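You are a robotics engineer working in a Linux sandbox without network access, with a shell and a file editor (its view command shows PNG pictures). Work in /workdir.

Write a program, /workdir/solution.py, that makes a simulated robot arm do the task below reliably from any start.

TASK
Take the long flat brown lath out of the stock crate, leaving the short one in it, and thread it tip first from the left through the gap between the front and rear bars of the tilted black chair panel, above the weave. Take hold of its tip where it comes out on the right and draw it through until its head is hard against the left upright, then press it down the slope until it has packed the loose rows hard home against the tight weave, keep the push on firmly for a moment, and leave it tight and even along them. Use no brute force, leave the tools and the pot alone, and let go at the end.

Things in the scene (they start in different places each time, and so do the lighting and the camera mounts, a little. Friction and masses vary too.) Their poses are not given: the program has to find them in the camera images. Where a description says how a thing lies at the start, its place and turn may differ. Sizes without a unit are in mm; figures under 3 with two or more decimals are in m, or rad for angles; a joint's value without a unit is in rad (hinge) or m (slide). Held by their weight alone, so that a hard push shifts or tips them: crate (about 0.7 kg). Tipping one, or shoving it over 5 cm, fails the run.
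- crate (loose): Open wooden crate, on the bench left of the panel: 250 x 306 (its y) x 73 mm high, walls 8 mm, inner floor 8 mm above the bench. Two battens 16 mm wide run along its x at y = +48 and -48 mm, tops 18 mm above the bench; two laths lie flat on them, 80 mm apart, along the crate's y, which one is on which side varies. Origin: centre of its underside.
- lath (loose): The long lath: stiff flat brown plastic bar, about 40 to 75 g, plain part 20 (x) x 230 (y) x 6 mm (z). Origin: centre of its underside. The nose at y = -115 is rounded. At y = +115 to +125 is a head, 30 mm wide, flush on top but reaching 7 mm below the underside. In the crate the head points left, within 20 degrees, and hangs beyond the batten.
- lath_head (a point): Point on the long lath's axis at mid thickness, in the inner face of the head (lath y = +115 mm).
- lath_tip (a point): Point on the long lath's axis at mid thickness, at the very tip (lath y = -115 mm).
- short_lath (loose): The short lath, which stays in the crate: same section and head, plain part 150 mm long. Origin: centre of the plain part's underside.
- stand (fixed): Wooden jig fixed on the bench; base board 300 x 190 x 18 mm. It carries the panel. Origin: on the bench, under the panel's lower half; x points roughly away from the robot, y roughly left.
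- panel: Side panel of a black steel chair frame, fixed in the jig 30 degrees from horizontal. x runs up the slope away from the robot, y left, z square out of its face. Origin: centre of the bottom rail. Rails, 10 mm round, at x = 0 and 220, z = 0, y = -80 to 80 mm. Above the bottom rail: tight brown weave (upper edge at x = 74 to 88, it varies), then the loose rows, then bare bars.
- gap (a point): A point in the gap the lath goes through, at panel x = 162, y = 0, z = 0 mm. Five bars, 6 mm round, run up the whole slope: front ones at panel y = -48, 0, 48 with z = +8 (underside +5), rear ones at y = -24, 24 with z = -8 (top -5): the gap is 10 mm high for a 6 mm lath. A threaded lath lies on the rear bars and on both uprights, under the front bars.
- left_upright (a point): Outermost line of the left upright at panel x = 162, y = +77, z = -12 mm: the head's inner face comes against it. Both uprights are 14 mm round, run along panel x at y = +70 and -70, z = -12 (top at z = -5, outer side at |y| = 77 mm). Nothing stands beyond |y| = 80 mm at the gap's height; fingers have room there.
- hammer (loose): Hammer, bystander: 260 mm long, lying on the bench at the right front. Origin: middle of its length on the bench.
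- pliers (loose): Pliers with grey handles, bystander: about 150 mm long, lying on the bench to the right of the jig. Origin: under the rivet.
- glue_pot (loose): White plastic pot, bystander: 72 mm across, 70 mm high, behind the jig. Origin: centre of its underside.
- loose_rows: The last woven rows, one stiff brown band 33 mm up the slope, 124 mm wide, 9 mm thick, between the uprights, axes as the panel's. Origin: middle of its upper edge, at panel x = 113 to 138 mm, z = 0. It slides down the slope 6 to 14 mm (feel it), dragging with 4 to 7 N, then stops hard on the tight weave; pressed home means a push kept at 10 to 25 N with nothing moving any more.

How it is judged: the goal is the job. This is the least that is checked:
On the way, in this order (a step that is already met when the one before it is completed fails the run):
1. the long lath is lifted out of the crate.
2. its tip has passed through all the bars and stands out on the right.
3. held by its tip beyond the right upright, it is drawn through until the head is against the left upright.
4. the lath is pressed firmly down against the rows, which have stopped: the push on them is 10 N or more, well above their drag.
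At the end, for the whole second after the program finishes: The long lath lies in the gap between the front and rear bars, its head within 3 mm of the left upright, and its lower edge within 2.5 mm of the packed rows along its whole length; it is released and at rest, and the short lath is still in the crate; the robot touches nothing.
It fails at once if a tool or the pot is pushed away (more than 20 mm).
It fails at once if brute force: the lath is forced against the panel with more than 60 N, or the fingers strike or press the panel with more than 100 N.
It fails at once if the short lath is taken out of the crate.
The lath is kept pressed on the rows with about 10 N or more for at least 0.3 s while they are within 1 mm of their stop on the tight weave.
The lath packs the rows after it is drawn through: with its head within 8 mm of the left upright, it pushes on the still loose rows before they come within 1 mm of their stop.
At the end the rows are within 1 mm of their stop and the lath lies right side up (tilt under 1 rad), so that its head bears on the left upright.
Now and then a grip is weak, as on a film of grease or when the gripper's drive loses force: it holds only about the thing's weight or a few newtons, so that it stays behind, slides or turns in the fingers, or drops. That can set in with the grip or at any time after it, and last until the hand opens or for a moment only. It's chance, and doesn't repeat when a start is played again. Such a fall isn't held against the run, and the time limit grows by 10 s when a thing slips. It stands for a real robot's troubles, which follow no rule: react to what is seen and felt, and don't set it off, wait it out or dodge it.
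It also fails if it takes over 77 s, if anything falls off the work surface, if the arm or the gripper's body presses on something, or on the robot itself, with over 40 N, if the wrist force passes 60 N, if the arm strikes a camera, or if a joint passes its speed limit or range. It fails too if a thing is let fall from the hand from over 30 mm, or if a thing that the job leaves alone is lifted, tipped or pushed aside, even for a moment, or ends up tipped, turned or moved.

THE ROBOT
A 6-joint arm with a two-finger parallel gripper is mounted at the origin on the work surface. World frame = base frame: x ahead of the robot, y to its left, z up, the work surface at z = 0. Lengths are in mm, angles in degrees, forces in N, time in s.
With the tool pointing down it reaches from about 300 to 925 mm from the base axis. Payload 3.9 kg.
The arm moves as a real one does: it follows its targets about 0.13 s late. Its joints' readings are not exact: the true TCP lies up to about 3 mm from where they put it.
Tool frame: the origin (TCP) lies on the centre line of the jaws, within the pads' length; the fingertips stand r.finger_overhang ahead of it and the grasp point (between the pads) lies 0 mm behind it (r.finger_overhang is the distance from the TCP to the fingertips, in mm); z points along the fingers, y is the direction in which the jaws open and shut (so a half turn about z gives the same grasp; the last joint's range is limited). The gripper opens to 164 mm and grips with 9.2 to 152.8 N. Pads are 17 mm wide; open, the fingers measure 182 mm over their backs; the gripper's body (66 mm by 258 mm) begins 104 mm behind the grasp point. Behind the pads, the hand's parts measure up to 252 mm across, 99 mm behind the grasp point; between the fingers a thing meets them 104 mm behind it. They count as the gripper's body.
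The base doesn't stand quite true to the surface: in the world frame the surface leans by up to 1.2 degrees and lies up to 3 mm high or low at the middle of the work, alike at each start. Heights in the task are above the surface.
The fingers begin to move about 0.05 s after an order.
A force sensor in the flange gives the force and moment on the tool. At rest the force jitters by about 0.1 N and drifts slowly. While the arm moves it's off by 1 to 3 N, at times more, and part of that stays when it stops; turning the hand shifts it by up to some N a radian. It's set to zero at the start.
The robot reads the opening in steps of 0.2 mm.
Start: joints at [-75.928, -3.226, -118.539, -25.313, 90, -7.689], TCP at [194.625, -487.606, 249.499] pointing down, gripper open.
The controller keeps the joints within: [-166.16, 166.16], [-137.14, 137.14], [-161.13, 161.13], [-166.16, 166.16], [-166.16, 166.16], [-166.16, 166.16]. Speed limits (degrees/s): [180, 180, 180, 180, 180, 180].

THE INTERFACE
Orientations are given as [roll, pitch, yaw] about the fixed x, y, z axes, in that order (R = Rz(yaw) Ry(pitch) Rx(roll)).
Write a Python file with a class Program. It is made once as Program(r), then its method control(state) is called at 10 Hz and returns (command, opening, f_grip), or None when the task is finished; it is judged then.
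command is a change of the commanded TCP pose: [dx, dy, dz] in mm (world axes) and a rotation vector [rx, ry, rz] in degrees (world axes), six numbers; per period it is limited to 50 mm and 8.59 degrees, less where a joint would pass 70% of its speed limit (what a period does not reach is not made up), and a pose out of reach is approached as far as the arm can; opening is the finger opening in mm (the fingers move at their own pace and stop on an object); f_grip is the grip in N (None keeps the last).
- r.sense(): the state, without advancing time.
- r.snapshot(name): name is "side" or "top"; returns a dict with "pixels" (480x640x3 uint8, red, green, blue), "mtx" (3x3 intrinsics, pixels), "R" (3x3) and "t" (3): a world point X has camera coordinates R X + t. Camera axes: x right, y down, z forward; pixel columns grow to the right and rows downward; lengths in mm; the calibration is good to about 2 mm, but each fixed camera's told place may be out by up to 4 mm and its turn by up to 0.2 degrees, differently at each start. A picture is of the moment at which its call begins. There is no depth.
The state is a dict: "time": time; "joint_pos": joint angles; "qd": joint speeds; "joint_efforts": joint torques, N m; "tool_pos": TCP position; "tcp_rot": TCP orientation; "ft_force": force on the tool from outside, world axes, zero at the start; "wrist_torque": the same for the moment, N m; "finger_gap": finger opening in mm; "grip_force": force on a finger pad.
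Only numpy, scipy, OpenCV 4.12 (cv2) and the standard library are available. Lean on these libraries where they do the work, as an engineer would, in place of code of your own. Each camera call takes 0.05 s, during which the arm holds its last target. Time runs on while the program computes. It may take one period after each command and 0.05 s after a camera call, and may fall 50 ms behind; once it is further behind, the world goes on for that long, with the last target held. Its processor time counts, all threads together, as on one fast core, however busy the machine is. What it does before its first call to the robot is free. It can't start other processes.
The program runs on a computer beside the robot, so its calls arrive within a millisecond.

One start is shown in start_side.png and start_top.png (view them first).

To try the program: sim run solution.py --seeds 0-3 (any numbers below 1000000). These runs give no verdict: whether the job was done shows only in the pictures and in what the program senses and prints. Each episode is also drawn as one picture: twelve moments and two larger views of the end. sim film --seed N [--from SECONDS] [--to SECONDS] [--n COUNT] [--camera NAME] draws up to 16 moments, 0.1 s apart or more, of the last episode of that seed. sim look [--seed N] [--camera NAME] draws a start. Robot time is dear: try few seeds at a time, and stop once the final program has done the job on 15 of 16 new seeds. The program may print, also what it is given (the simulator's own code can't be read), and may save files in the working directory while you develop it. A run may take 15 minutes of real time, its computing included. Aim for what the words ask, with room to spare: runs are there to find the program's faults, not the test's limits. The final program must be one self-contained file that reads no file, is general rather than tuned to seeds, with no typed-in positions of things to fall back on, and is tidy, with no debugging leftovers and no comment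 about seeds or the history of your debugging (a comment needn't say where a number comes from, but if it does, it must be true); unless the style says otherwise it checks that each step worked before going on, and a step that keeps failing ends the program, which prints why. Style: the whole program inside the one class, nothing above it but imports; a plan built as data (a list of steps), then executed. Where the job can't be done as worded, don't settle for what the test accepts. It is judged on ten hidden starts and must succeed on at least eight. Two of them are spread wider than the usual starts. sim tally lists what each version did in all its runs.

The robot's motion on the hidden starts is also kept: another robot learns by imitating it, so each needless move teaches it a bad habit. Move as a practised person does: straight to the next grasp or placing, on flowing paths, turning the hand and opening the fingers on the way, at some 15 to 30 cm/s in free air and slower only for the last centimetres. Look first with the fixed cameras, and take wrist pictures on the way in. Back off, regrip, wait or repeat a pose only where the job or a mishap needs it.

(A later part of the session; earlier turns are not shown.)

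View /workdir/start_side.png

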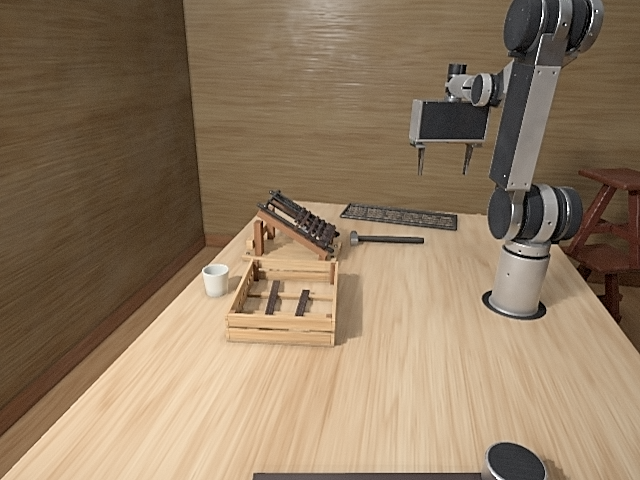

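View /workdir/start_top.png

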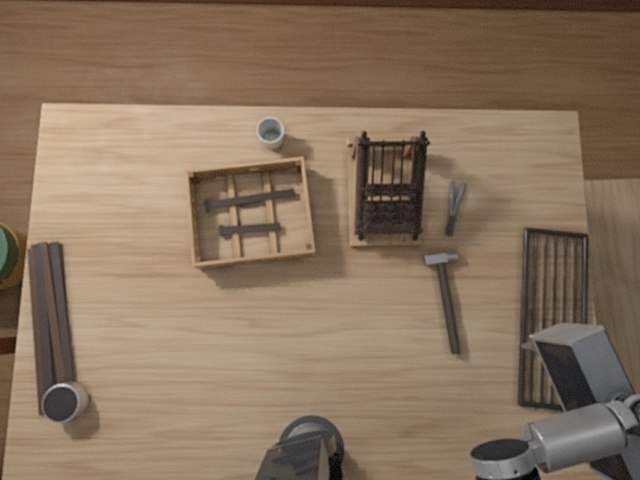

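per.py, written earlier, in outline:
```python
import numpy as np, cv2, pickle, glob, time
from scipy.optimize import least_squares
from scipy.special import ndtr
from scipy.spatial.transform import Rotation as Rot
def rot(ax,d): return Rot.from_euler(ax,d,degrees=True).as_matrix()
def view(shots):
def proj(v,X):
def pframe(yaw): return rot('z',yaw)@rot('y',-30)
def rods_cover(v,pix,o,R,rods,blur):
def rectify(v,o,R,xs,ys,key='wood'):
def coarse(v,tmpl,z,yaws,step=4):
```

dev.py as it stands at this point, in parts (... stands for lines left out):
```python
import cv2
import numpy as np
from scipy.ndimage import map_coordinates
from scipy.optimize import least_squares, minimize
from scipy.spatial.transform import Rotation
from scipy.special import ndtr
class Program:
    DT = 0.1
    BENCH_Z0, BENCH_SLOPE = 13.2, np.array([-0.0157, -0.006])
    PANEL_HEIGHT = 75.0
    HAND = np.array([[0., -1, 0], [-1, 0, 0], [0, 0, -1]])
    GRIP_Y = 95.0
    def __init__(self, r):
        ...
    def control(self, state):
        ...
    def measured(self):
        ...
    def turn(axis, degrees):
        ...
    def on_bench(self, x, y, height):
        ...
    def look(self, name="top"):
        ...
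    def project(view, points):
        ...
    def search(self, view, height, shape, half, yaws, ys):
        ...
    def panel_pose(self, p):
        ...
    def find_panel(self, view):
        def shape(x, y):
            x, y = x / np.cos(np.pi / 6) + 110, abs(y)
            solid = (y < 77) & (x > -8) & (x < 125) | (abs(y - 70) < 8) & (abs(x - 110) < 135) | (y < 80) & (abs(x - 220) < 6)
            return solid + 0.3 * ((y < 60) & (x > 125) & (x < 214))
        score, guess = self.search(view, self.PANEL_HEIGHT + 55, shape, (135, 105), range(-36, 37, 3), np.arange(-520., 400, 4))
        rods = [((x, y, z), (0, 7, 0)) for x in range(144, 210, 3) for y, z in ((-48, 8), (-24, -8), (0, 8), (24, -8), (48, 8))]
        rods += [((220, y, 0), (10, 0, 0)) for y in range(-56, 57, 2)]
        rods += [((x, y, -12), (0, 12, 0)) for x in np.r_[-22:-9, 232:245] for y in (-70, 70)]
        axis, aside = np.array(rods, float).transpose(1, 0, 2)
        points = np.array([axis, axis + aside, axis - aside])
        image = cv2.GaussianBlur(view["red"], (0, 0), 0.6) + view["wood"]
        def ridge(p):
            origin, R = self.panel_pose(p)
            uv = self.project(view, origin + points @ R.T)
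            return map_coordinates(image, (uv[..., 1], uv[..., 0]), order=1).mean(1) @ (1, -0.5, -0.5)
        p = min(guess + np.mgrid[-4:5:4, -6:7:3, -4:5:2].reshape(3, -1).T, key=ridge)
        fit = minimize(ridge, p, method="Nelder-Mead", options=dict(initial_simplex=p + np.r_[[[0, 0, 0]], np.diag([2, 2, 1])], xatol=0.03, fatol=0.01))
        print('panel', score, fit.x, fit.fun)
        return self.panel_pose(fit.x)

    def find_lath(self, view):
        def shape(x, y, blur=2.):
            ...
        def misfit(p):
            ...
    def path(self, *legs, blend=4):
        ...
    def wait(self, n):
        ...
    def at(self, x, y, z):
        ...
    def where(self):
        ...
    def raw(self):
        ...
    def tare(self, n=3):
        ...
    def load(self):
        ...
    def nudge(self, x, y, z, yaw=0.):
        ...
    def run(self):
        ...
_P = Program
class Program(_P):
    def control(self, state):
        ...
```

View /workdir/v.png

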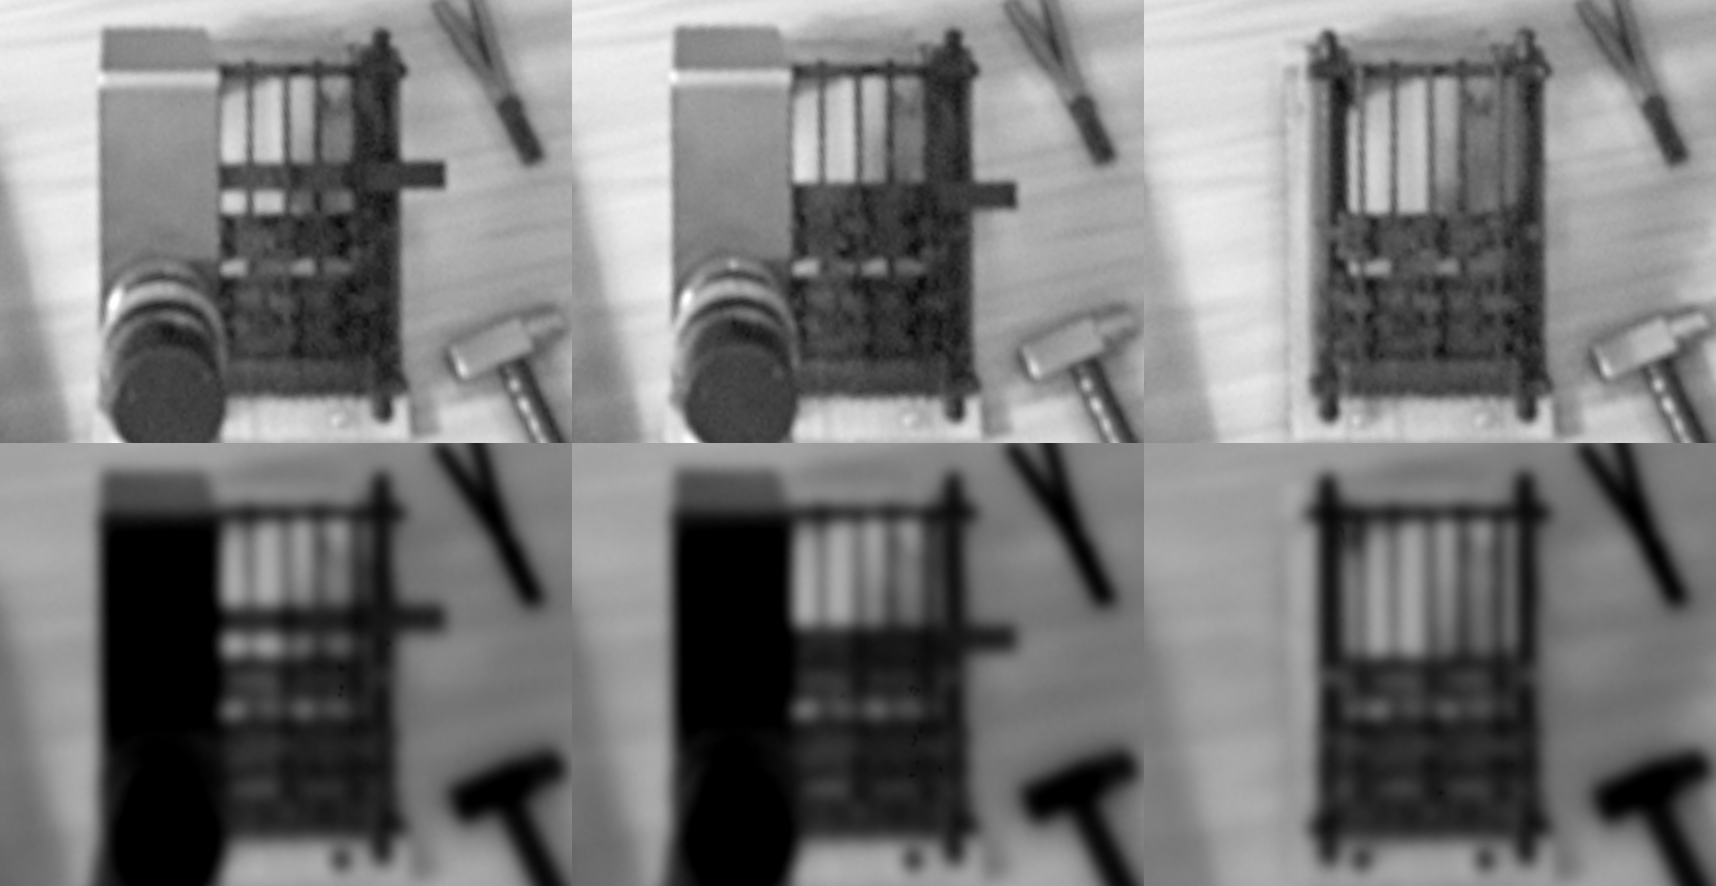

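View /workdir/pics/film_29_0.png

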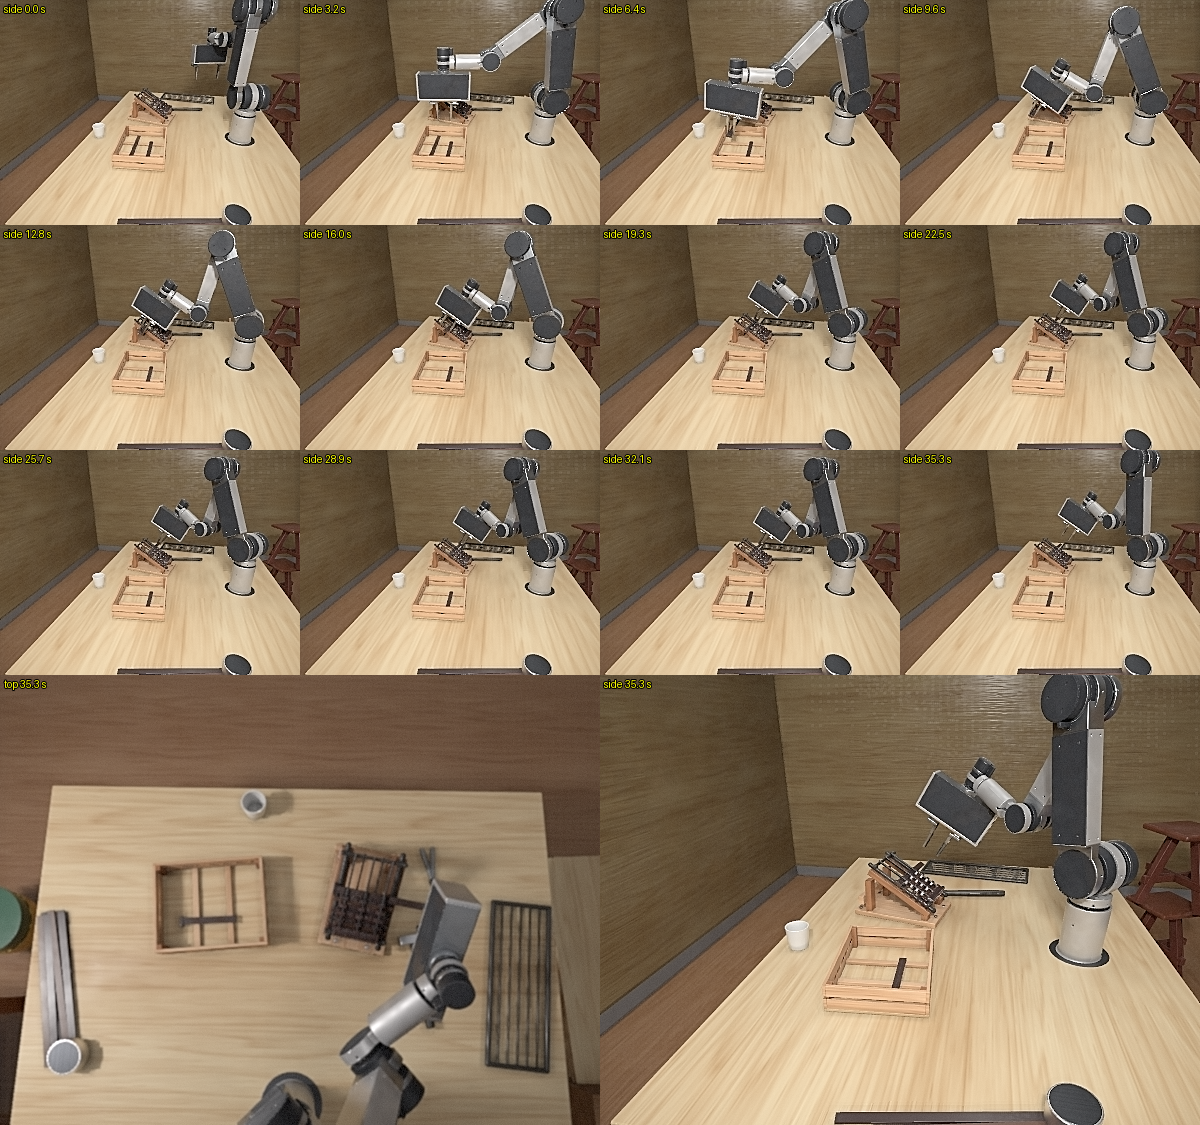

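```bash
cd /workdir; cat > solution.py <<'E'
import cv2
import numpy as np
from scipy.ndimage import map_coordinates
from scipy.optimize import least_squares, minimize
from scipy.spatial.transform import Rotation
from scipy.special import ndtr


class Program:
    """Threads the long lath through the chair panel, draws it home and packs the rows with it.

    Steps are generators that yield one hand pose (position, axes) per control period. The hand's
    axes are those of the lath it holds: x across the jaws, y towards the head, z up the fingers.
    """

    PLAN = [
        # step, remedy when it fails (the remedy names the step to go on with)
        ("survey", None),
        ("pick", "recover_lath"),
        ("carry", "recover_lath"),
        ("feel_upright", "recover_lath"),
        ("thread", "recover_threading"),
        ("lay_on_rows", "recover_threading"),
        ("take_tip", "recover_tip"),
        ("draw", "recover_tip"),
        ("press", "recover_tip"),
        ("let_go", None),
    ]
    TRIES = 3

    DT = 0.1
    UP = np.array([0.0, 0.0, 1.0])
    TOOL_IN_HAND = np.array([[0.0, -1, 0], [-1, 0, 0], [0, 0, -1]])
    BENCH_PLANE = (-0.0157, -0.006, 13.2)  # z = a x + b y + c, measured by touching the bench
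    PANEL_HEIGHT = 75.0   # bottom rail above the bench
    LATH_HEIGHT = 21.0    # middle of a lath on the battens, above the bench
    HOLD_Y = 95.0         # where the lath is carried, from its centre towards the head
    HOLD_Z = 4.0          # TCP above the middle of the carried lath
    REACH = HOLD_Y + 115  # from the fingers to the tip
    THREADED_Y = 95.0     # panel y of the fingers when the lath is pushed in
    TIP_HOLD_Y = -98.0    # panel y at which the tip is taken
    FIRM, LIGHT = 150.0, 15.0
    PUSH, PULL = 17.0, 4.0  # force on the rows, and on the head meanwhile
    PAD_TWIST = 43.0      # N m / rad, the lath's springiness between the pads

    class Mishap(Exception):
        """A step has not worked."""

    def __init__(self, r):
        self.r = r
        self.state = r.sense()
        self.pos, self.rot = self.measured()
        self.opening, self.grip = self.state["finger_gap"], self.FIRM
        self.zero = np.zeros(6)
        normal = (-self.BENCH_PLANE[0], -self.BENCH_PLANE[1], 1)
        self.bench = Rotation.align_vectors([normal], [self.UP])[0].as_matrix()
        self.poses = self.execute()

    def control(self, state):
        self.state = state
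        pose = next(self.poses, None)
        if pose is None:
            return None
        command = np.r_[pose[0] - self.pos, self.turn_to(pose[1])]
        self.pos, self.rot = pose
        return command, self.opening, self.grip

    def execute(self):
        names = [name for name, _ in self.PLAN]
        failures = dict.fromkeys(names, 0)
        index = 0
        while index < len(names):
            self.step, remedy = self.PLAN[index]
            try:
                yield from getattr(self, self.step)()
                index += 1
            except self.Mishap as mishap:
                print(f"{self.state['time']:.1f} s, {self.step}: {mishap}")
                failures[self.step] += 1
                try:
                    self.require(remedy and failures[self.step] < self.TRIES, f"{self.step} cannot be done")
                    index = names.index((yield from getattr(self, remedy)()))
                except self.Mishap as reason:
                    print(f"Giving up: {reason}")
                    return
        print("The lath is threaded, drawn home and packed.")

    def require(self, condition, otherwise):
        if not condition:
            raise self.Mishap(otherwise)

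    # ---------------------------------------------------------------- steps

    def survey(self):
        self.first = self.look("top")
        self.origin, self.axes = self.find_panel(self.first)
        self.rows = self.find_rows(self.first)
        self.lath = self.slot = self.find_lath(self.first)
        yield from self.wait(1)

    def pick(self):
        centre, axes = self.lath
        hold = centre + axes @ (0, self.HOLD_Y, self.HOLD_Z)
        legs = [(hold + 110 * self.UP, axes, 280), (hold + 25 * self.UP, axes, 200), (hold, axes, 70)]
        past_panel = self.at(110, 110, 0)[1]
        if self.pos[1] < past_panel:
            x = np.interp(past_panel, (self.pos[1], hold[1]), (self.pos[0], hold[0]))
            legs.insert(0, (np.array([max(x, 400), past_panel, self.pos[2]]), axes, 280))
        self.opening = 56
        yield from self.path(*legs)
        yield from self.close()

    def carry(self):
        x = self.rows + 22
        for pose in self.path((self.pos + 100 * self.UP, self.rot, 180),
                              (self.at(x, self.REACH + 85, 38), self.axes, 220),
                              (self.at(x, self.REACH + 61, 14), self.axes, 100)):
            self.check_grip()
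            yield pose

    def feel_upright(self):
        """Lowers the tip onto the left upright, whose top is level with the floor of the gap."""
        yield from self.wait(1)
        yield from self.tare()
        heights, forces = [], []
        while len(forces) < 5 or np.mean(forces[-2:]) - np.mean(forces[:4]) < 1.5:
            self.check_grip()
            self.require(self.where()[2] > -17, "the tip finds no upright")
            yield self.nudge(0, 0, -1.1)
            heights.append(self.where(self.measured()[0])[2])
            forces.append(self.load()[0, 2])
        spring = least_squares(lambda p: p[0] + p[1] * np.maximum(p[2] - heights, 0) - forces,
                               (0, 0.3, heights[-1] + 5)).x
        print('touch', spring)
        self.require(spring[2] < 11, "the tip touches too early")
        self.level = spring[2] + 1.5
        yield from self.path((self.at(*self.where()[:2], self.level), self.axes, 40), blend=2)

    def thread(self):
        speed = 0.0
        while (left := self.where()[1] - self.THREADED_Y) > 0.1:
            self.require(self.holding(), "the lath has left the fingers")
            force = self.load()[0]
            self.require(force[1] < 7, "the lath jams")
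            speed = min(speed + 2, 6, 1 + 0.4 * left, left)
            yield self.nudge(0, -speed, self.give(force[2], 0.1, 1.2))
        yield from self.wait(2)
        self.level = self.where()[2]
        self.tip = self.find_tip(self.look("top", 1), self.where()[0])
        print('tip', self.tip, self.where(), self.rows)
        self.require(self.tip[1] < self.TIP_HOLD_Y - 8, "the tip does not stand out far enough")

    def lay_on_rows(self):
        """Brings the lath down to the rows, so that it has nowhere to slide when it is let go."""
        drop = max(self.tip[0] - (self.rows + 12), 0)
        for pose in self.path((self.pos + self.axes @ (-drop, 0, -1), self.axes, 30), blend=2):
            if self.load()[0, 0] > 3:
                break
            yield pose
        yield from self.wait(1)
        self.opening = 46
        yield from self.wait(2)
        self.require(not self.holding(), "the fingers do not open")
        self.tip_hold = np.array([self.where()[0], self.TIP_HOLD_Y, self.level - 2])

    def take_tip(self):
        x, y, z = self.tip_hold
        legs = [(self.at(x, y, z), self.axes, 100)]
        if abs(self.where()[1] - y) > 60 or self.where()[2] > z + 20:
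            legs[:0] = [(self.at(*self.where()[:2], max(z + 55, self.where()[2])), self.axes, 170), (self.at(x, y, z + 55), self.axes, 260)]
        yield from self.path(*legs)
        yield from self.tare()
        yield from self.close()

    def draw(self):
        """Pulls until the head stops on the left upright."""
        home = self.where()[1] - (self.tip[1] + 153)
        yield self.nudge(0, -1, 0.5)
        while (force := self.load()[0])[1] < 6:
            self.check_grip()
            left = self.where()[1] - home
            self.require(left > -9, "the tip slides in the fingers")
            yield self.nudge(0, -np.clip(0.35 * (left - 2), 1, 4), self.give(force[2], 0.03, 1))
        left = self.where(self.measured()[0])[1] - home
        print('draw', left)
        self.require(left < 8, "the lath sticks before its head is home")
        self.tip[1] = -153

    def press(self):
        """Pushes down the slope, turning the hand so that the push bears on the middle of the rows."""
        start = self.where()
        steady = []
        for _ in range(120):
            self.check_grip()
            force, moment = self.load()
            x, y, _ = self.where(self.measured()[0])
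            self.require(y > start[1] - 5, "the tip slides in the fingers")
            self.require(x > start[0] - 35, "the rows do not stop")
            twist = -moment[2] - force[0] * (-15 - y) / 1000
            firm = abs(force[0] - self.PUSH) < 3 and abs(twist) < 0.3 and force[1] > self.PULL / 2
            steady = steady + [x] if firm else []
            if len(steady) >= 9 and np.ptp(steady[-9:]) < 0.4:
                return
            yield self.nudge(np.clip(0.06 * (force[0] - self.PUSH), -0.9, 0.9),
                             np.clip(0.07 * (force[1] - self.PULL), -0.5, 0.5),
                             self.give(force[2], 0.02, 1),
                             np.clip(-0.3 * twist / self.PAD_TWIST, -0.006, 0.006))
        raise self.Mishap("the push does not settle")

    def let_go(self):
        yield from self.ease_off()
        self.opening = 46
        yield from self.wait(2)
        yield from self.path((self.pos + 60 * self.axes[:, 2], self.rot, 170))
        self.require(self.state["finger_gap"] > 40, "the fingers do not open")

    # ---------------------------------------------------------------- remedies

    def recover_lath(self):
        raise self.Mishap("todo")
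        yield

    recover_threading = recover_lath

    def recover_tip(self):
        raise self.Mishap("todo")
        yield

    # ---------------------------------------------------------------- hand

    def measured(self):
        tool = Rotation.from_euler("xyz", self.state["tcp_rot"], degrees=True).as_matrix()
        return np.array(self.state["tool_pos"], float), tool @ self.TOOL_IN_HAND.T

    def turn_to(self, axes):
        return Rotation.from_matrix(axes @ self.rot.T).as_rotvec(degrees=True)

    def path(self, *legs, blend=4):
        """Poses through legs of (position, axes, speed), with rounded corners and soft ends."""
        poses, times = [np.r_[self.pos, 0, 0, 0]], [0.0]
        for pos, axes, speed in legs:
            poses.append(np.r_[pos, self.turn_to(axes)])
            shift, turn = np.linalg.norm((poses[-1] - poses[-2]).reshape(2, 3), axis=1)
            times.append(times[-1] + max(shift / speed, turn / 50, 1e-3))
        clock = np.arange(0, times[-1] + self.DT, self.DT)
        strides = np.diff([np.interp(clock, times, column) for column in np.transpose(poses)])
        window = np.hanning(blend + 3)[1:-1]
        track = poses[0] + np.cumsum([np.convolve(s, window / window.sum()) for s in strides], 1).T
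        return [(p[:3], Rotation.from_rotvec(p[3:], degrees=True).as_matrix() @ self.rot) for p in track]

    def nudge(self, x, y, z, twist=0.0):
        """The present pose, shifted along the panel's axes and turned about its normal (rad)."""
        turn = Rotation.from_rotvec(twist * self.axes[:, 2]).as_matrix()
        return self.pos + self.axes @ (x, y, z), turn @ self.rot

    def wait(self, periods):
        for _ in range(periods):
            yield self.pos, self.rot

    def close(self):
        self.opening, self.grip = 0, self.FIRM
        for _ in range(8):
            yield from self.wait(1)
            if self.state["grip_force"] > 0.9 * self.FIRM:
                break
        self.check_grip()

    def holding(self):
        return 16 < self.state["finger_gap"] < 23

    def check_grip(self):
        self.require(self.holding(), "the lath is not in the fingers")
        self.require(self.state["grip_force"] > self.FIRM / 2, "the grip is weak")

    def ease_off(self):
        """Unwinds the arm and most of the twist in the pads, so that nothing springs on opening."""
        slack = self.axes.T @ (self.measured()[0] - self.pos)
        pose = self.nudge(*0.8 * slack, 0.6 * self.load()[1, 2] / self.PAD_TWIST)
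        yield from self.path((*pose, 12), blend=2)
        yield from self.wait(1)

    def wrench(self):
        return np.r_[self.state["ft_force"], self.state["wrist_torque"]]

    def tare(self):
        yield from self.wait(1)
        first = self.wrench()
        yield from self.wait(1)
        self.zero = (first + self.wrench()) / 2

    def load(self):
        """Force and moment since the last tare, in the panel's axes."""
        return (self.wrench() - self.zero).reshape(2, 3) @ self.axes

    @staticmethod
    def give(force, gain, deadband):
        """How far to yield to a force in one period."""
        return np.clip(gain * (force - np.clip(force, -deadband, deadband)), -0.4, 0.4)

    # ---------------------------------------------------------------- geometry

    @staticmethod
    def about(axis, degrees):
        return Rotation.from_euler(axis, degrees, degrees=True).as_matrix()

    def on_bench(self, x, y, height):
        a, b, c = self.BENCH_PLANE
        return np.stack(np.broadcast_arrays(x, y, a * x + b * y + c + height), -1)

    def at(self, x, y, z):
        """World place of a point of the panel."""
        return self.origin + np.stack(np.broadcast_arrays(x, y, z), -1) @ self.axes.T

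    def where(self, point=None):
        """Panel coordinates of a world point, by default of the commanded TCP."""
        return ((self.pos if point is None else point) - self.origin) @ self.axes

    # ---------------------------------------------------------------- vision

    def look(self, camera, count=2):
        """A picture as two planes; red minus blue tells wood from the rest even in shade or glare."""
        shots = [self.r.snapshot(camera) for _ in range(count)]
        rgb = np.mean([shot["pixels"] for shot in shots], 0, dtype=np.float32)
        return dict(shots[0], red=rgb[..., 0], wood=rgb[..., 0] - rgb[..., 2])

    @staticmethod
    def sample(view, plane, points):
        """Values of a picture's plane at world points."""
        u, v, w = np.moveaxis((points @ view["R"].T + view["t"]) @ view["mtx"].T, -1, 0)
        return map_coordinates(view[plane], (v / w, u / w), order=1, mode="nearest")

    def search(self, view, height, shape, half_size, yaws, ys):
        """Best match (score, [x, y, yaw]) of a dark outline at some height above the bench."""
        xs = np.arange(220.0, 950, 4)
        plan = self.sample(view, "wood", self.on_bench(xs[:, None], ys, height))
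        matches = []
        for yaw in yaws:
            axes = self.about("z", yaw)[:2, :2]
            n, m = (abs(axes) @ half_size / 4).astype(int)
            grid = 4.0 * np.moveaxis(np.mgrid[-n:n + 1, -m:m + 1], 0, -1) @ axes
            template = cv2.GaussianBlur(-shape(grid[..., 0], grid[..., 1]).astype(np.float32), (0, 0), 1.2)
            _, score, _, (j, i) = cv2.minMaxLoc(cv2.matchTemplate(plan, template, cv2.TM_CCOEFF_NORMED))
            matches.append((score, xs[i + n], ys[j + m], yaw))
        return max(matches)[0], np.array(max(matches)[1:])

    def find_panel(self, view):
        """Origin and axes of the panel: found by its outline, then fitted to its bare rods."""
        height = self.PANEL_HEIGHT + 55

        def outline(x, y):
            x, y = x / np.cos(np.pi / 6) + 110, abs(y)
            weave = (y < 77) & (x > -8) & (x < 125)
            frame = (abs(y - 70) < 8) & (abs(x - 110) < 135) | (y < 80) & (abs(x - 220) < 6)
            return (weave | frame) + 0.3 * ((y < 60) & (x >= 125) & (x < 214))

        def pose(p):
            axes = self.bench @ self.about("z", p[2]) @ self.about("y", -30)
            return self.on_bench(p[0], p[1], height) - 110 * axes[:, 0], axes

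        score, guess = self.search(view, height, outline, (135, 105), range(-36, 37, 3), np.arange(-520.0, 400, 4))
        self.require(score > 0.5, "the panel is not to be seen")
        bars = ((-48, 8), (-24, -8), (0, 8), (24, -8), (48, 8))
        rods = [((x, y, z), (0, 7, 0)) for x in range(144, 210, 3) for y, z in bars]
        rods += [((220, y, 0), (10, 0, 0)) for y in range(-56, 57, 2)]
        rods += [((x, y, -12), (0, 12, 0)) for x in np.r_[-22:-9, 232:245] for y in (-70, 70)]
        on, aside = np.array(rods, float).transpose(1, 0, 2)
        points = np.array([on, on + aside, on - aside])
        view = dict(view, both=cv2.GaussianBlur(view["red"], (0, 0), 0.6) + view["wood"])

        def ridge(p):
            origin, axes = pose(p)
            return self.sample(view, "both", origin + points @ axes.T).mean(1) @ (1, -0.5, -0.5)

        start = min(guess + np.mgrid[-4:5:4, -6:7:3, -4:5:2].reshape(3, -1).T, key=ridge)
        options = dict(initial_simplex=start + np.eye(4, 3) * (2, 2, 1), xatol=0.03, fatol=0.01)
        return pose(minimize(ridge, start, method="Nelder-Mead", options=options).x)

    def find_rows(self, view):
        """Panel x of the upper edge of the loose rows."""
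        xs = np.arange(100.0, 152)
        profile = self.sample(view, "red", self.at(xs[:, None], np.arange(-40, 41, 2), 4)).mean(1)
        rise = np.convolve(profile, np.repeat([1, 0, -1], [5, 1, 5]), "valid")
        return xs[5 + rise.argmax()]

    def find_lath(self, view):
        """Centre and axes of the long lath where it lies on the battens."""
        def outline(x, y, blur=2.0):
            plain = ndtr((10 - abs(x)) / blur) * ndtr((115 - abs(y)) / blur)
            return plain + ndtr((15 - abs(x)) / blur) * (ndtr((y - 115) / blur) - ndtr((y - 125) / blur))

        ys = np.arange(self.origin[1] + 60, 760, 4)
        score, guess = self.search(view, self.LATH_HEIGHT, outline, (28, 152), range(-36, 37, 3), ys)
        self.require(score > 0.6, "the long lath is not to be seen")
        local = np.mgrid[-22:23:2, -132:141:2].reshape(2, -1).T
        places = guess[:2] + local @ self.about("z", guess[2])[:2, :2].T
        seen = self.sample(view, "wood", self.on_bench(*places.T, self.LATH_HEIGHT))

        def misfit(p):
            cover = outline(*((places - p[:2]) @ self.about("z", p[2])[:2, :2]).T, blur=7.0)
            shades = np.column_stack([cover] + [(1 - cover) * (local[:, 1] / 100) ** k for k in range(3)])
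            return shades @ np.linalg.lstsq(shades, seen, rcond=None)[0] - seen

        x, y, yaw = least_squares(misfit, guess, max_nfev=10).x
        centre = self.on_bench(x, y, self.LATH_HEIGHT)
        self.lath_wood = np.median(seen[(local[:, 0] == 0) & (abs(local[:, 1]) < 90)])
        return centre, self.bench @ self.about("z", yaw)

    def find_tip(self, view, near_x):
        """Panel x and y of the threaded lath's tip, from what it hides of the first picture."""
        xs, ys = near_x + np.arange(-30.0, 31), np.arange(20.0, -170, -1)
        points = self.at(xs[:, None], ys, -2)
        now, before = (self.sample(v, "wood", points) for v in (view, self.first))
        gain = (now - before) ** 2 - (now - self.lath_wood) ** 2
        gain = cv2.blur(gain, (1, 19)).cumsum(1)
        i, j = np.unravel_index(gain.argmax(), gain.shape)
        return np.array([xs[i], ys[j]])
E
cat > logtail.py <<'E'


_P = Program
class Program(_P):
    def look(self, *a):
        v = super().look(*a)
        self.__dict__.setdefault('_views', []).append((self.state['time'], a[0], v))
        return v
    def control(self, state):
        import time, pickle
        out = super().control(state)
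        if not hasattr(self, '_f'):
            self._n = 'd/log_%d_%d' % (self.origin[0], -self.origin[1]); self._f = open(self._n + '.txt', 'w'); print(self._n); self._j = 0
        self._j = min(self._j, state['joint_pos'][2])
        p, R = self.measured()
        p = self.where(p); a = Rotation.from_matrix(self.axes.T @ R).as_rotvec(degrees=True)
        f, m = self.load()
        self._f.write('%5.1f %-12s p %7.2f %7.2f %6.2f a %5.2f %5.2f %5.2f f %5.1f %5.1f %5.1f m %5.2f %5.2f %5.2f gap %5.1f %5.1f\n' % (state['time'], self.step, *p, *a, *f, *m, state['finger_gap'], state['grip_force'])); self._f.flush()
        if out is None:
            print('j3 min %.0f' % self._j)
            self.look('top', 6); self.look('side', 2)
            pickle.dump((self._views, self.origin, self.axes), open(self._n + '.pkl', 'wb'))
        return out
E
rm d/log_*; cat solution.py logtail.py > dev.py; sim run dev.py --seeds 1-4
```

```text
seed 1: ran (26.35 s)
  peaks (forces smoothed over 0.04 s; joint_speed as a share of its limit): {'wrist_N': 22.8, 'joint_speed': 0.49}
  printed:
    d/log_456_-2
    touch [0.25020196 0.26027074 0.06221713]
    tip [ 143. -108.] [141.          95.           1.56221713] 119.0
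    draw 4.1166376523015344
    The lath is threaded, drawn home and packed.
    j3 min -151
seed 2: ran (27.25 s)
  peaks (forces smoothed over 0.04 s; joint_speed as a share of its limit): {'wrist_N': 21.08, 'joint_speed': 0.35}
  printed:
    d/log_452_141
    touch [0.16363437 0.29041673 2.60309753]
    tip [ 146. -114.] [147.          95.           4.10309753] 125.0
    draw 0.1981047208605844
    The lath is threaded, drawn home and packed.
    j3 min -147
seed 3: ran (26.85 s)
  peaks (forces smoothed over 0.04 s; joint_speed as a share of its limit): {'wrist_N': 21.0, 'joint_speed': 0.39}
  printed:
    d/log_482_162
    touch [0.03465046 0.43618329 1.29438394]
    tip [ 149. -112.] [150.          95.           2.79438394] 128.0
    draw 2.0555561112500698
    The lath is threaded, drawn home and packed.
    j3 min -143
seed 4: ran (26.65 s)
  peaks (forces smoothed over 0.04 s; joint_speed as a share of its limit): {'wrist_N': 19.75, 'joint_speed': 0.33}
  printed:
    d/log_449_167
    touch [0.13001771 0.72581667 0.21997466]
    tip [ 145. -112.] [147.          95.           1.71997466] 125.0
    draw 1.941978932153802
    The lath is threaded, drawn home and packed.
    j3 min -146
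seed 1 drawn, picture: /workdir/pics/film_33_1.png
seed 2 drawn, picture: /workdir/pics/film_33_2.png
seed 3 drawn, picture: /workdir/pics/film_33_3.png
seed 4 drawn, picture: /workdir/pics/film_33_4.png
4 run
```

```bash
cd /workdir; awk 'NR>66 && ($2!=t || NR%2==0 || $2=="press"|| $2=="let_go"){print} {t=$2}' d/log_456_-2.txt
cat > fin.py <<'E'
import sys,glob,os
from per import *
ims=[]
for f in sorted(glob.glob('d/log_*.pkl'),key=os.path.getmtime)[-int(sys.argv[1]):]:
    vs,o,R=pickle.load(open(f,'rb'))
    o=o-2*R[:,2]
    a=np.hstack([rectify(v[2],o,R,np.arange(190,60,-.5),np.arange(130,-190,-.5),'red')*1.5 for v in(vs[0],vs[-2])]).clip(0,255).astype('uint8')
    a=cv2.cvtColor(a,cv2.COLOR_GRAY2BGR)
    for y in(87,77,-153): cv2.line(a,(640+(130-y)*2,0),(640+(130-y)*2,70),(0,0,255))
    cv2.putText(a,f[6:-4],(5,20),0,.6,(255,0,0),2)
    ims.append(cv2.resize(a,None,fx=.75,fy=.75,interpolation=cv2.INTER_AREA))
if len(ims)%2: ims.append(ims[0]*0)
cv2.imwrite('v.png',np.vstack([np.hstack(ims[i:i+2]) for i in range(0,len(ims),2)]))
E
python3 fin.py 4
```

View /workdir/v.png

```text
  6.8 carry        p  135.51  328.03  26.78 a -0.50  6.94 -2.80 f  -3.3   0.3   1.0 m -0.01  0.97 -0.06 gap  18.2 149.6
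  7.0 carry        p  140.89  296.75  30.33 a -0.06  1.42 -0.65 f  -3.2  -0.9   2.2 m -0.08  1.23 -0.08 gap  18.2 149.6
  7.2 carry        p  142.01  279.58  22.25 a  0.00  0.04 -0.08 f  -3.3  -0.5   1.5 m -0.04  1.27 -0.08 gap  18.2 149.6
  7.4 feel_upright p  141.57  272.42  15.71 a -0.01 -0.03 -0.01 f  -2.7  -0.5   1.2 m -0.01  1.27 -0.07 gap  18.2 149.6
  7.6 feel_upright p  141.33  271.13  14.43 a -0.01 -0.02 -0.00 f  -2.8   0.4   1.7 m  0.02  1.27 -0.08 gap  18.2 149.6
  7.8 feel_upright p  141.13  270.96  14.07 a -0.02 -0.00  0.01 f   0.3  -0.0   0.8 m  0.01 -0.01 -0.00 gap  18.2 149.6
  8.0 feel_upright p  140.17  270.69  11.96 a -0.05  0.09  0.01 f   0.3  -0.3   0.3 m -0.01  0.02  0.02 gap  18.2 149.6
  8.2 feel_upright p  140.59  270.77   9.86 a -0.04  0.05  0.01 f   0.4   0.1  -0.1 m  0.01 -0.01  0.00 gap  18.2 149.6
  8.4 feel_upright p  140.92  270.84   7.70 a -0.03  0.02  0.00 f   0.2  -0.3   0.2 m -0.01 -0.01  0.01 gap  18.2 149.6
  8.6 feel_upright p  141.04  270.88   5.57 a -0.03  0.01  0.01 f  -0.3   0.2   0.1 m -0.00 -0.00 -0.01 gap  18.2 149.6
  8.8 feel_upright p  141.06  270.85   3.36 a -0.03  0.01  0.00 f  -0.3  -0.1  -0.0 m  0.01 -0.00  0.01 gap  18.2 149.6
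  9.0 feel_upright p  141.06  270.87   1.15 a -0.03  0.01  0.00 f  -0.1  -0.3   0.1 m -0.00  0.00 -0.00 gap  18.2 149.6
  9.2 feel_upright p  141.13  270.85  -0.99 a -0.03 -0.00 -0.00 f   0.2  -0.1   0.7 m -0.02 -0.01  0.00 gap  18.2 149.6
  9.4 feel_upright p  141.15  270.90  -3.18 a -0.03 -0.01  0.00 f  -0.4   0.4   0.9 m -0.05  0.01 -0.02 gap  18.2 149.6
  9.6 feel_upright p  141.14  270.89  -5.37 a -0.03 -0.01  0.00 f   0.2   0.7   1.7 m -0.12  0.01 -0.01 gap  18.2 149.6
  9.8 feel_upright p  141.09  270.83  -7.31 a -0.04  0.00  0.00 f  -0.3   0.6   2.3 m -0.17 -0.01  0.00 gap  18.2 149.6
 10.0 feel_upright p  141.87  270.63  -4.58 a -0.03 -0.05 -0.00 f  -0.5   0.4   0.1 m -0.05  0.08 -0.08 gap  18.2 149.6
 10.2 thread       p  141.59  270.71   0.52 a  0.01 -0.02 -0.02 f   0.7  -0.6  -0.4 m  0.02 -0.02  0.00 gap  18.2 149.6
 10.4 thread       p  140.77  269.09   1.43 a -0.05  0.05  0.01 f   0.2   0.2  -0.9 m  0.05  0.01  0.01 gap  18.2 149.6
 10.6 thread       p  140.83  260.23   1.57 a -0.04  0.04  0.03 f   0.5   0.1  -1.1 m  0.03 -0.03 -0.00 gap  18.2 149.6
 10.8 thread       p  140.99  248.10   1.59 a -0.04  0.02 -0.00 f  -0.1   0.3  -0.3 m  0.02 -0.00  0.01 gap  18.2 149.6
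 11.0 thread       p  141.08  236.10   1.67 a -0.03  0.01 -0.00 f  -0.0  -0.4  -0.4 m  0.02 -0.01  0.01 gap  18.2 149.6
 11.2 thread       p  141.11  224.09   1.69 a -0.03  0.01 -0.00 f  -0.1  -0.1  -0.0 m  0.00 -0.01 -0.01 gap  18.2 149.6
 11.4 thread       p  141.12  212.10   1.70 a -0.03  0.00  0.00 f   0.1  -0.1  -0.5 m -0.00 -0.02  0.00 gap  18.2 149.6
 11.6 thread       p  141.11  200.08   1.68 a -0.03  0.01  0.00 f  -0.5   0.4  -0.3 m  0.02 -0.01  0.00 gap  18.2 149.6
 11.8 thread       p  141.08  188.12   1.67 a -0.03  0.01  0.00 f  -0.3  -0.0  -0.3 m  0.02 -0.01  0.00 gap  18.2 149.6
 12.0 thread       p  141.10  176.10   1.70 a -0.03  0.01  0.00 f   0.1  -0.7  -1.0 m  0.00 -0.01  0.01 gap  18.2 149.6
 12.2 thread       p  141.08  164.11   1.67 a -0.03  0.01  0.00 f   0.0   0.5  -0.4 m  0.01 -0.00  0.01 gap  18.2 149.6
 12.4 thread       p  141.10  152.12   1.68 a -0.03  0.01  0.00 f   0.3  -0.4  -0.1 m  0.01 -0.01 -0.00 gap  18.2 149.6
 12.6 thread       p  141.11  140.09   1.68 a -0.03  0.01 -0.00 f   0.1   0.4   0.1 m  0.00 -0.00 -0.00 gap  18.2 149.6
 12.8 thread       p  141.09  128.14   1.69 a -0.03  0.01  0.00 f   0.1   0.0  -0.5 m  0.00 -0.00  0.00 gap  18.2 149.6
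 13.0 thread       p  141.10  116.09   1.69 a -0.03  0.01 -0.00 f   0.1  -0.9   0.1 m -0.00 -0.01  0.01 gap  18.2 149.6
 13.2 thread       p  141.11  104.37   1.68 a -0.04  0.01  0.00 f  -0.1  -0.2   0.3 m -0.02 -0.01 -0.00 gap  18.2 149.6
 13.4 thread       p  141.22   96.95   1.79 a -0.04 -0.02 -0.01 f   0.2  -0.6  -0.1 m -0.04 -0.00  0.01 gap  18.2 149.6
 13.6 lay_on_rows  p  141.28   95.02   1.84 a -0.03 -0.03  0.00 f   0.4   0.1  -0.3 m -0.00 -0.01 -0.00 gap  18.2 149.6
 13.8 lay_on_rows  p  140.44   94.93   1.96 a -0.03 -0.02  0.01 f   0.5   0.4  -0.8 m  0.02 -0.06  0.01 gap  18.2 149.6
 14.1 lay_on_rows  p  135.90   94.87   1.55 a -0.03 -0.03  0.00 f   0.8  -0.4  -0.1 m -0.01 -0.02  0.01 gap  18.2 149.6
 14.2 lay_on_rows  p  131.32   94.92   1.16 a -0.02 -0.09  0.04 f   5.6  -0.3  -0.6 m  0.03 -1.30  0.20 gap  18.2 149.7
 14.4 lay_on_rows  p  129.42   94.92   0.83 a -0.02 -0.03  0.02 f  -0.5   0.1   0.2 m -0.01 -0.03  0.02 gap  21.5   0.0
 14.6 take_tip     p  128.80   94.95   0.63 a -0.01  0.04  0.00 f   0.1  -0.1  -0.0 m -0.03 -0.05  0.03 gap  34.5   0.0
 14.7 take_tip     p  128.70   94.97   0.65 a -0.01  0.04  0.01 f   0.3  -0.5  -0.2 m -0.02 -0.07  0.03 gap  44.3   0.0
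 14.8 take_tip     p  128.54   94.79   7.27 a -0.03  0.09 -0.03 f   0.4   0.1  -0.9 m -0.02 -0.07  0.03 gap  46.0   0.0
 15.1 take_tip     p  129.07   92.27  30.10 a -0.05  0.04 -0.01 f   0.0   1.3   0.0 m  0.09 -0.08  0.02 gap  46.0   0.0
 15.2 take_tip     p  129.42   71.55  49.66 a -0.03 -0.02  0.02 f   0.0   1.6   0.4 m  0.15 -0.07  0.04 gap  46.0   0.0
 15.4 take_tip     p  128.06   27.27  53.83 a -0.03  0.15 -0.00 f  -0.4  -0.1   0.5 m  0.01 -0.06  0.04 gap  46.0   0.0
 15.7 take_tip     p  127.91  -23.89  53.94 a -0.02  0.18 -0.03 f  -0.2   0.3  -0.1 m -0.03 -0.08  0.03 gap  46.0   0.0
 15.8 take_tip     p  128.42  -70.18  52.53 a -0.09  0.08 -0.03 f   0.3  -1.1   1.1 m -0.17 -0.07  0.03 gap  46.0   0.0
 16.1 take_tip     p  128.33  -93.69  41.40 a -0.05  0.09 -0.05 f   0.1  -1.2   0.6 m -0.18 -0.09  0.03 gap  46.0   0.0
 16.2 take_tip     p  128.31  -97.97  23.03 a  0.03  0.06 -0.03 f  -0.2  -0.1   0.1 m -0.05 -0.07  0.01 gap  46.0   0.0
 16.4 take_tip     p  128.08  -98.25   6.68 a  0.04  0.08 -0.05 f   0.4  -0.1  -0.6 m -0.03 -0.08  0.03 gap  46.0   0.0
 16.6 take_tip     p  128.66  -98.21   0.44 a -0.00  0.04 -0.02 f   0.3  -0.0   0.3 m -0.05 -0.07  0.03 gap  46.0   0.0
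 16.9 take_tip     p  129.07  -98.13  -0.16 a -0.02 -0.00  0.01 f  -0.1  -0.1  -0.1 m  0.00 -0.00 -0.01 gap  46.0   0.0
 17.1 take_tip     p  129.11  -98.14  -0.24 a -0.03 -0.00  0.00 f   0.1  -0.3  -0.1 m -0.01 -0.00  0.00 gap  29.9   0.0
 17.1 draw         p  129.84  -98.25   0.04 a -0.05 -0.09  0.01 f   3.6   0.9  -0.3 m  0.12 -0.79 -0.04 gap  18.7 149.0
 17.2 draw         p  129.83  -98.22   0.03 a -0.05 -0.09  0.01 f   2.1   0.4  -0.5 m  0.03 -0.51 -0.03 gap  18.4 149.0
 17.4 draw         p  129.55 -101.43  -0.16 a  0.07 -0.04  0.04 f   4.2   3.2  -0.6 m  0.68 -1.00 -0.14 gap  18.4 149.1
 17.6 draw         p  129.19 -109.95   0.03 a -0.01  0.00  0.01 f   3.2   2.0  -1.2 m  0.58 -0.90 -0.17 gap  18.4 149.1
 17.9 draw         p  128.94 -118.38   0.08 a -0.05  0.03 -0.01 f   3.4   2.0  -1.3 m  0.44 -0.65 -0.12 gap  18.4 149.1
 18.1 draw         p  128.73 -126.52   0.07 a -0.06  0.05 -0.01 f   1.7   1.3  -1.2 m  0.27 -0.35 -0.07 gap  18.4 149.0
 18.2 draw         p  128.72 -133.99   0.05 a -0.07  0.06 -0.01 f   1.0  -0.0  -1.0 m  0.07 -0.03  0.01 gap  18.4 148.9
 18.4 draw         p  128.81 -138.14   0.07 a -0.06  0.04 -0.01 f  -0.5   0.4  -0.7 m -0.00  0.07  0.03 gap  18.4 148.9
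 18.6 press        p  129.23 -138.88  -0.12 a  0.16 -0.04  0.03 f   0.1   7.3  -1.5 m  1.88  0.04  0.10 gap  18.4 148.8
 18.8 press        p  129.30 -138.93  -0.20 a  0.26 -0.07  0.05 f   0.2   9.0  -1.3 m  2.44  0.05  0.10 gap  18.4 148.8
 18.9 press        p  129.40 -139.03  -0.08 a  0.29 -0.11  0.11 f   1.1   9.9  -2.1 m  2.61 -0.07  0.09 gap  18.4 148.9
 18.9 press        p  129.21 -138.98   0.26 a  0.25 -0.17  0.17 f   1.3   8.8  -2.3 m  2.40 -0.20 -0.03 gap  18.4 149.0
 19.1 press        p  128.60 -138.87   0.49 a  0.22 -0.21  0.22 f   2.0   7.7  -2.2 m  2.05 -0.42 -0.21 gap  18.4 149.2
 19.1 press        p  128.15 -138.81   0.72 a  0.18 -0.26  0.27 f   4.8   6.1  -3.2 m  1.73 -1.24 -0.33 gap  18.4 149.4
 19.2 press        p  127.72 -138.78   0.93 a  0.15 -0.31  0.30 f   6.8   5.2  -3.1 m  1.51 -1.63 -0.47 gap  18.4 149.6
 19.4 press        p  127.18 -138.74   1.00 a  0.13 -0.34  0.37 f   7.4   5.4  -3.4 m  1.42 -1.85 -0.64 gap  18.4 150.0
 19.4 press        p  126.72 -138.68   1.07 a  0.12 -0.36  0.47 f   8.3   4.4  -3.0 m  1.34 -2.07 -0.81 gap  18.4 150.3
 19.6 press        p  126.34 -138.68   1.15 a  0.11 -0.39  0.57 f   9.0   4.8  -3.1 m  1.30 -2.28 -0.97 gap  18.4 150.7
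 19.6 press        p  125.98 -138.61   1.17 a  0.12 -0.42  0.64 f   9.6   4.7  -2.7 m  1.30 -2.45 -1.10 gap  18.4 151.1
 19.8 press        p  125.65 -138.63   1.21 a  0.11 -0.44  0.69 f   9.8   4.4  -2.6 m  1.25 -2.59 -1.20 gap  18.4 151.4
 19.9 press        p  125.27 -138.60   1.21 a  0.11 -0.45  0.72 f  10.3   4.3  -2.4 m  1.25 -2.70 -1.28 gap  18.4 151.6
 19.9 press        p  124.89 -138.65   1.23 a  0.10 -0.46  0.74 f   9.3   3.0  -1.1 m  0.63 -2.10 -0.55 gap  18.4 150.1
 20.1 press        p  123.56 -138.72   0.85 a  0.09 -0.34  0.87 f   5.3   3.8  -1.2 m  1.04 -1.37 -0.48 gap  18.4 149.6
 20.1 press        p  123.01 -138.75   0.82 a  0.08 -0.33  0.99 f   6.0   4.6  -1.6 m  1.29 -1.56 -0.59 gap  18.4 149.8
 20.2 press        p  122.41 -138.77   0.82 a  0.08 -0.33  1.10 f   6.1   4.5  -1.7 m  1.29 -1.49 -0.55 gap  18.4 149.7
 20.4 press        p  121.71 -138.83   0.81 a  0.06 -0.32  1.18 f   6.0   4.4  -1.9 m  1.25 -1.46 -0.53 gap  18.4 149.7
 20.4 press        p  121.48 -138.76   0.94 a  0.07 -0.38  1.26 f   8.9   4.0  -3.1 m  1.07 -2.23 -0.63 gap  18.4 149.9
 20.6 press        p  121.29 -138.78   1.08 a  0.07 -0.44  1.35 f  11.0   3.2  -3.5 m  0.93 -2.81 -0.76 gap  18.4 150.2
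 20.6 press        p  121.23 -138.75   1.23 a  0.07 -0.49  1.52 f  12.8   2.8  -3.9 m  0.87 -3.30 -0.90 gap  18.4 150.6
 20.8 press        p  121.17 -138.71   1.28 a  0.08 -0.54  1.73 f  14.0   2.7  -3.7 m  0.87 -3.67 -1.07 gap  18.4 151.0
 20.9 press        p  121.26 -138.74   1.39 a  0.09 -0.59  1.97 f  15.1   3.1  -3.5 m  0.94 -3.97 -1.20 gap  18.4 151.4
 20.9 press        p  121.34 -138.76   1.43 a  0.10 -0.63  2.23 f  16.0   3.3  -3.4 m  1.00 -4.20 -1.32 gap  18.4 151.8
 21.1 press        p  121.44 -138.76   1.47 a  0.11 -0.66  2.49 f  17.2   3.6  -3.2 m  1.03 -4.45 -1.44 gap  18.4 152.2
 21.1 press        p  121.55 -138.73   1.50 a  0.12 -0.69  2.74 f  18.1   3.3  -3.9 m  0.98 -4.76 -1.58 gap  18.4 152.6
 21.2 press        p  121.67 -138.70   1.53 a  0.12 -0.71  3.00 f  19.9   2.9  -4.0 m  0.85 -5.14 -1.68 gap  18.4 153.0
 21.4 press        p  121.77 -138.67   1.57 a  0.13 -0.73  3.25 f  21.1   2.7  -3.8 m  0.68 -5.53 -1.81 gap  18.4 153.5
 21.4 press        p  121.88 -138.69   1.61 a  0.12 -0.75  3.53 f  22.7   2.2  -3.8 m  0.58 -5.93 -1.95 gap  18.4 154.1
 21.6 press        p  122.26 -138.69   1.68 a  0.14 -0.79  3.84 f  22.7   4.0  -4.1 m  0.93 -5.87 -1.98 gap  18.4 154.3
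 21.6 press        p  122.63 -138.68   1.67 a  0.16 -0.82  4.15 f  22.5   5.0  -4.0 m  1.24 -5.87 -2.06 gap  18.4 154.6
 21.8 press        p  122.90 -138.71   1.59 a  0.19 -0.84  4.44 f  22.6   5.9  -3.9 m  1.56 -5.88 -2.19 gap  18.4 155.2
 21.9 press        p  123.07 -138.61   1.43 a  0.21 -0.83  4.70 f  22.4   6.0  -3.7 m  1.54 -5.79 -2.30 gap  18.4 155.7
 21.9 press        p  123.33 -138.56   1.36 a  0.22 -0.83  4.92 f  21.0   4.7  -3.4 m  1.24 -5.53 -2.39 gap  18.4 156.2
 22.1 press        p  123.51 -138.58   1.26 a  0.21 -0.81  5.09 f  20.5   4.4  -2.9 m  1.26 -5.34 -2.45 gap  18.4 156.5
 22.1 press        p  123.59 -138.53   1.14 a  0.21 -0.79  5.18 f  19.8   4.9  -1.9 m  1.28 -5.17 -2.48 gap  18.4 156.7
 22.2 press        p  123.66 -138.54   1.08 a  0.20 -0.78  5.22 f  19.4   4.9  -1.6 m  1.30 -5.01 -2.49 gap  18.4 156.7
 22.4 press        p  123.70 -138.51   0.97 a  0.20 -0.76  5.23 f  19.1   4.7  -0.7 m  1.30 -4.89 -2.49 gap  18.4 156.7
 22.4 press        p  123.80 -138.53   0.94 a  0.19 -0.75  5.24 f  18.4   4.7  -0.7 m  1.28 -4.80 -2.47 gap  18.4 156.7
 22.6 press        p  123.81 -138.49   0.87 a  0.19 -0.74  5.22 f  18.1   4.7  -0.1 m  1.27 -4.69 -2.44 gap  18.4 156.5
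 22.6 press        p  123.82 -138.51   0.83 a  0.18 -0.72  5.16 f  17.6   4.6   0.2 m  1.23 -4.60 -2.40 gap  18.4 156.3
 22.8 press        p  123.78 -138.50   0.80 a  0.18 -0.71  5.08 f  17.7   4.6   0.3 m  1.20 -4.53 -2.35 gap  18.4 156.0
 22.9 press        p  123.73 -138.48   0.76 a  0.18 -0.70  5.01 f  17.5   4.2   0.3 m  1.18 -4.47 -2.30 gap  18.4 155.8
 22.9 let_go       p  123.75 -138.47   0.72 a  0.17 -0.69  4.94 f  17.7   4.7   0.7 m  1.16 -4.42 -2.26 gap  18.4 155.6
 23.1 let_go       p  123.73 -138.50   0.70 a  0.17 -0.68  4.87 f  17.0   4.9   0.8 m  1.15 -4.35 -2.20 gap  18.4 155.3
 23.1 let_go       p  123.76 -138.47   0.65 a  0.17 -0.65  4.73 f  15.7   4.6   1.5 m  1.15 -4.03 -2.06 gap  18.4 154.7
 23.2 let_go       p  123.85 -138.49   0.73 a  0.16 -0.57  4.41 f  13.4   4.2   0.6 m  1.14 -3.34 -1.77 gap  18.4 153.5
 23.4 let_go       p  123.92 -138.43   0.76 a  0.15 -0.45  3.99 f  10.0   4.1   0.1 m  1.10 -2.52 -1.42 gap  18.4 152.1
 23.4 let_go       p  124.04 -138.43   0.86 a  0.13 -0.34  3.59 f   7.7   4.3  -0.8 m  1.05 -1.83 -1.09 gap  18.4 151.1
 23.6 let_go       p  124.08 -138.45   0.91 a  0.12 -0.27  3.33 f   6.3   4.1  -1.1 m  1.02 -1.44 -0.91 gap  18.4 150.6
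 23.6 let_go       p  124.10 -138.57   0.98 a  0.10 -0.23  3.21 f   5.4   3.3  -1.3 m  0.84 -1.34 -0.83 gap  18.4 150.4
 23.8 let_go       p  123.45 -139.27   0.84 a -0.03 -0.11  3.21 f   0.4  -0.3  -0.9 m -0.04  0.02  0.00 gap  21.7   0.0
 23.9 let_go       p  123.08 -139.65   0.74 a -0.09 -0.03  3.21 f   0.8  -0.2  -1.0 m  0.02  0.01 -0.00 gap  34.5   0.0
 23.9 let_go       p  123.09 -139.61   0.85 a -0.09 -0.03  3.21 f   0.7   0.3  -1.4 m  0.01  0.03  0.02 gap  44.3   0.0
 24.1 let_go       p  123.37 -139.26   2.37 a -0.08 -0.02  3.25 f   0.3   0.0  -2.0 m  0.05 -0.01 -0.00 gap  45.8   0.0
 24.1 let_go       p  123.14 -138.84   7.40 a -0.07  0.03  3.28 f   0.6   0.3  -1.8 m  0.01  0.01  0.00 gap  46.0   0.0
 24.2 let_go       p  123.21 -138.72  17.34 a -0.05  0.03  3.28 f   0.9  -0.3  -1.5 m  0.02  0.00  0.01 gap  46.0   0.0
 24.4 let_go       p  123.47 -138.78  30.67 a -0.06  0.01  3.30 f   0.5  -1.3  -1.0 m  0.01 -0.01  0.00 gap  46.0   0.0
 24.4 let_go       p  123.72 -138.83  43.80 a -0.09 -0.03  3.31 f   1.0  -0.5  -0.2 m  0.02 -0.01  0.02 gap  46.0   0.0
 24.6 let_go       p  123.80 -138.81  53.31 a -0.11 -0.05  3.32 f   0.7  -0.3  -0.9 m  0.03 -0.02  0.00 gap  46.0   0.0
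 24.6 let_go       p  123.61 -138.72  58.29 a -0.09 -0.04  3.31 f   0.7   0.4  -0.9 m  0.03 -0.01  0.01 gap  46.0   0.0
```

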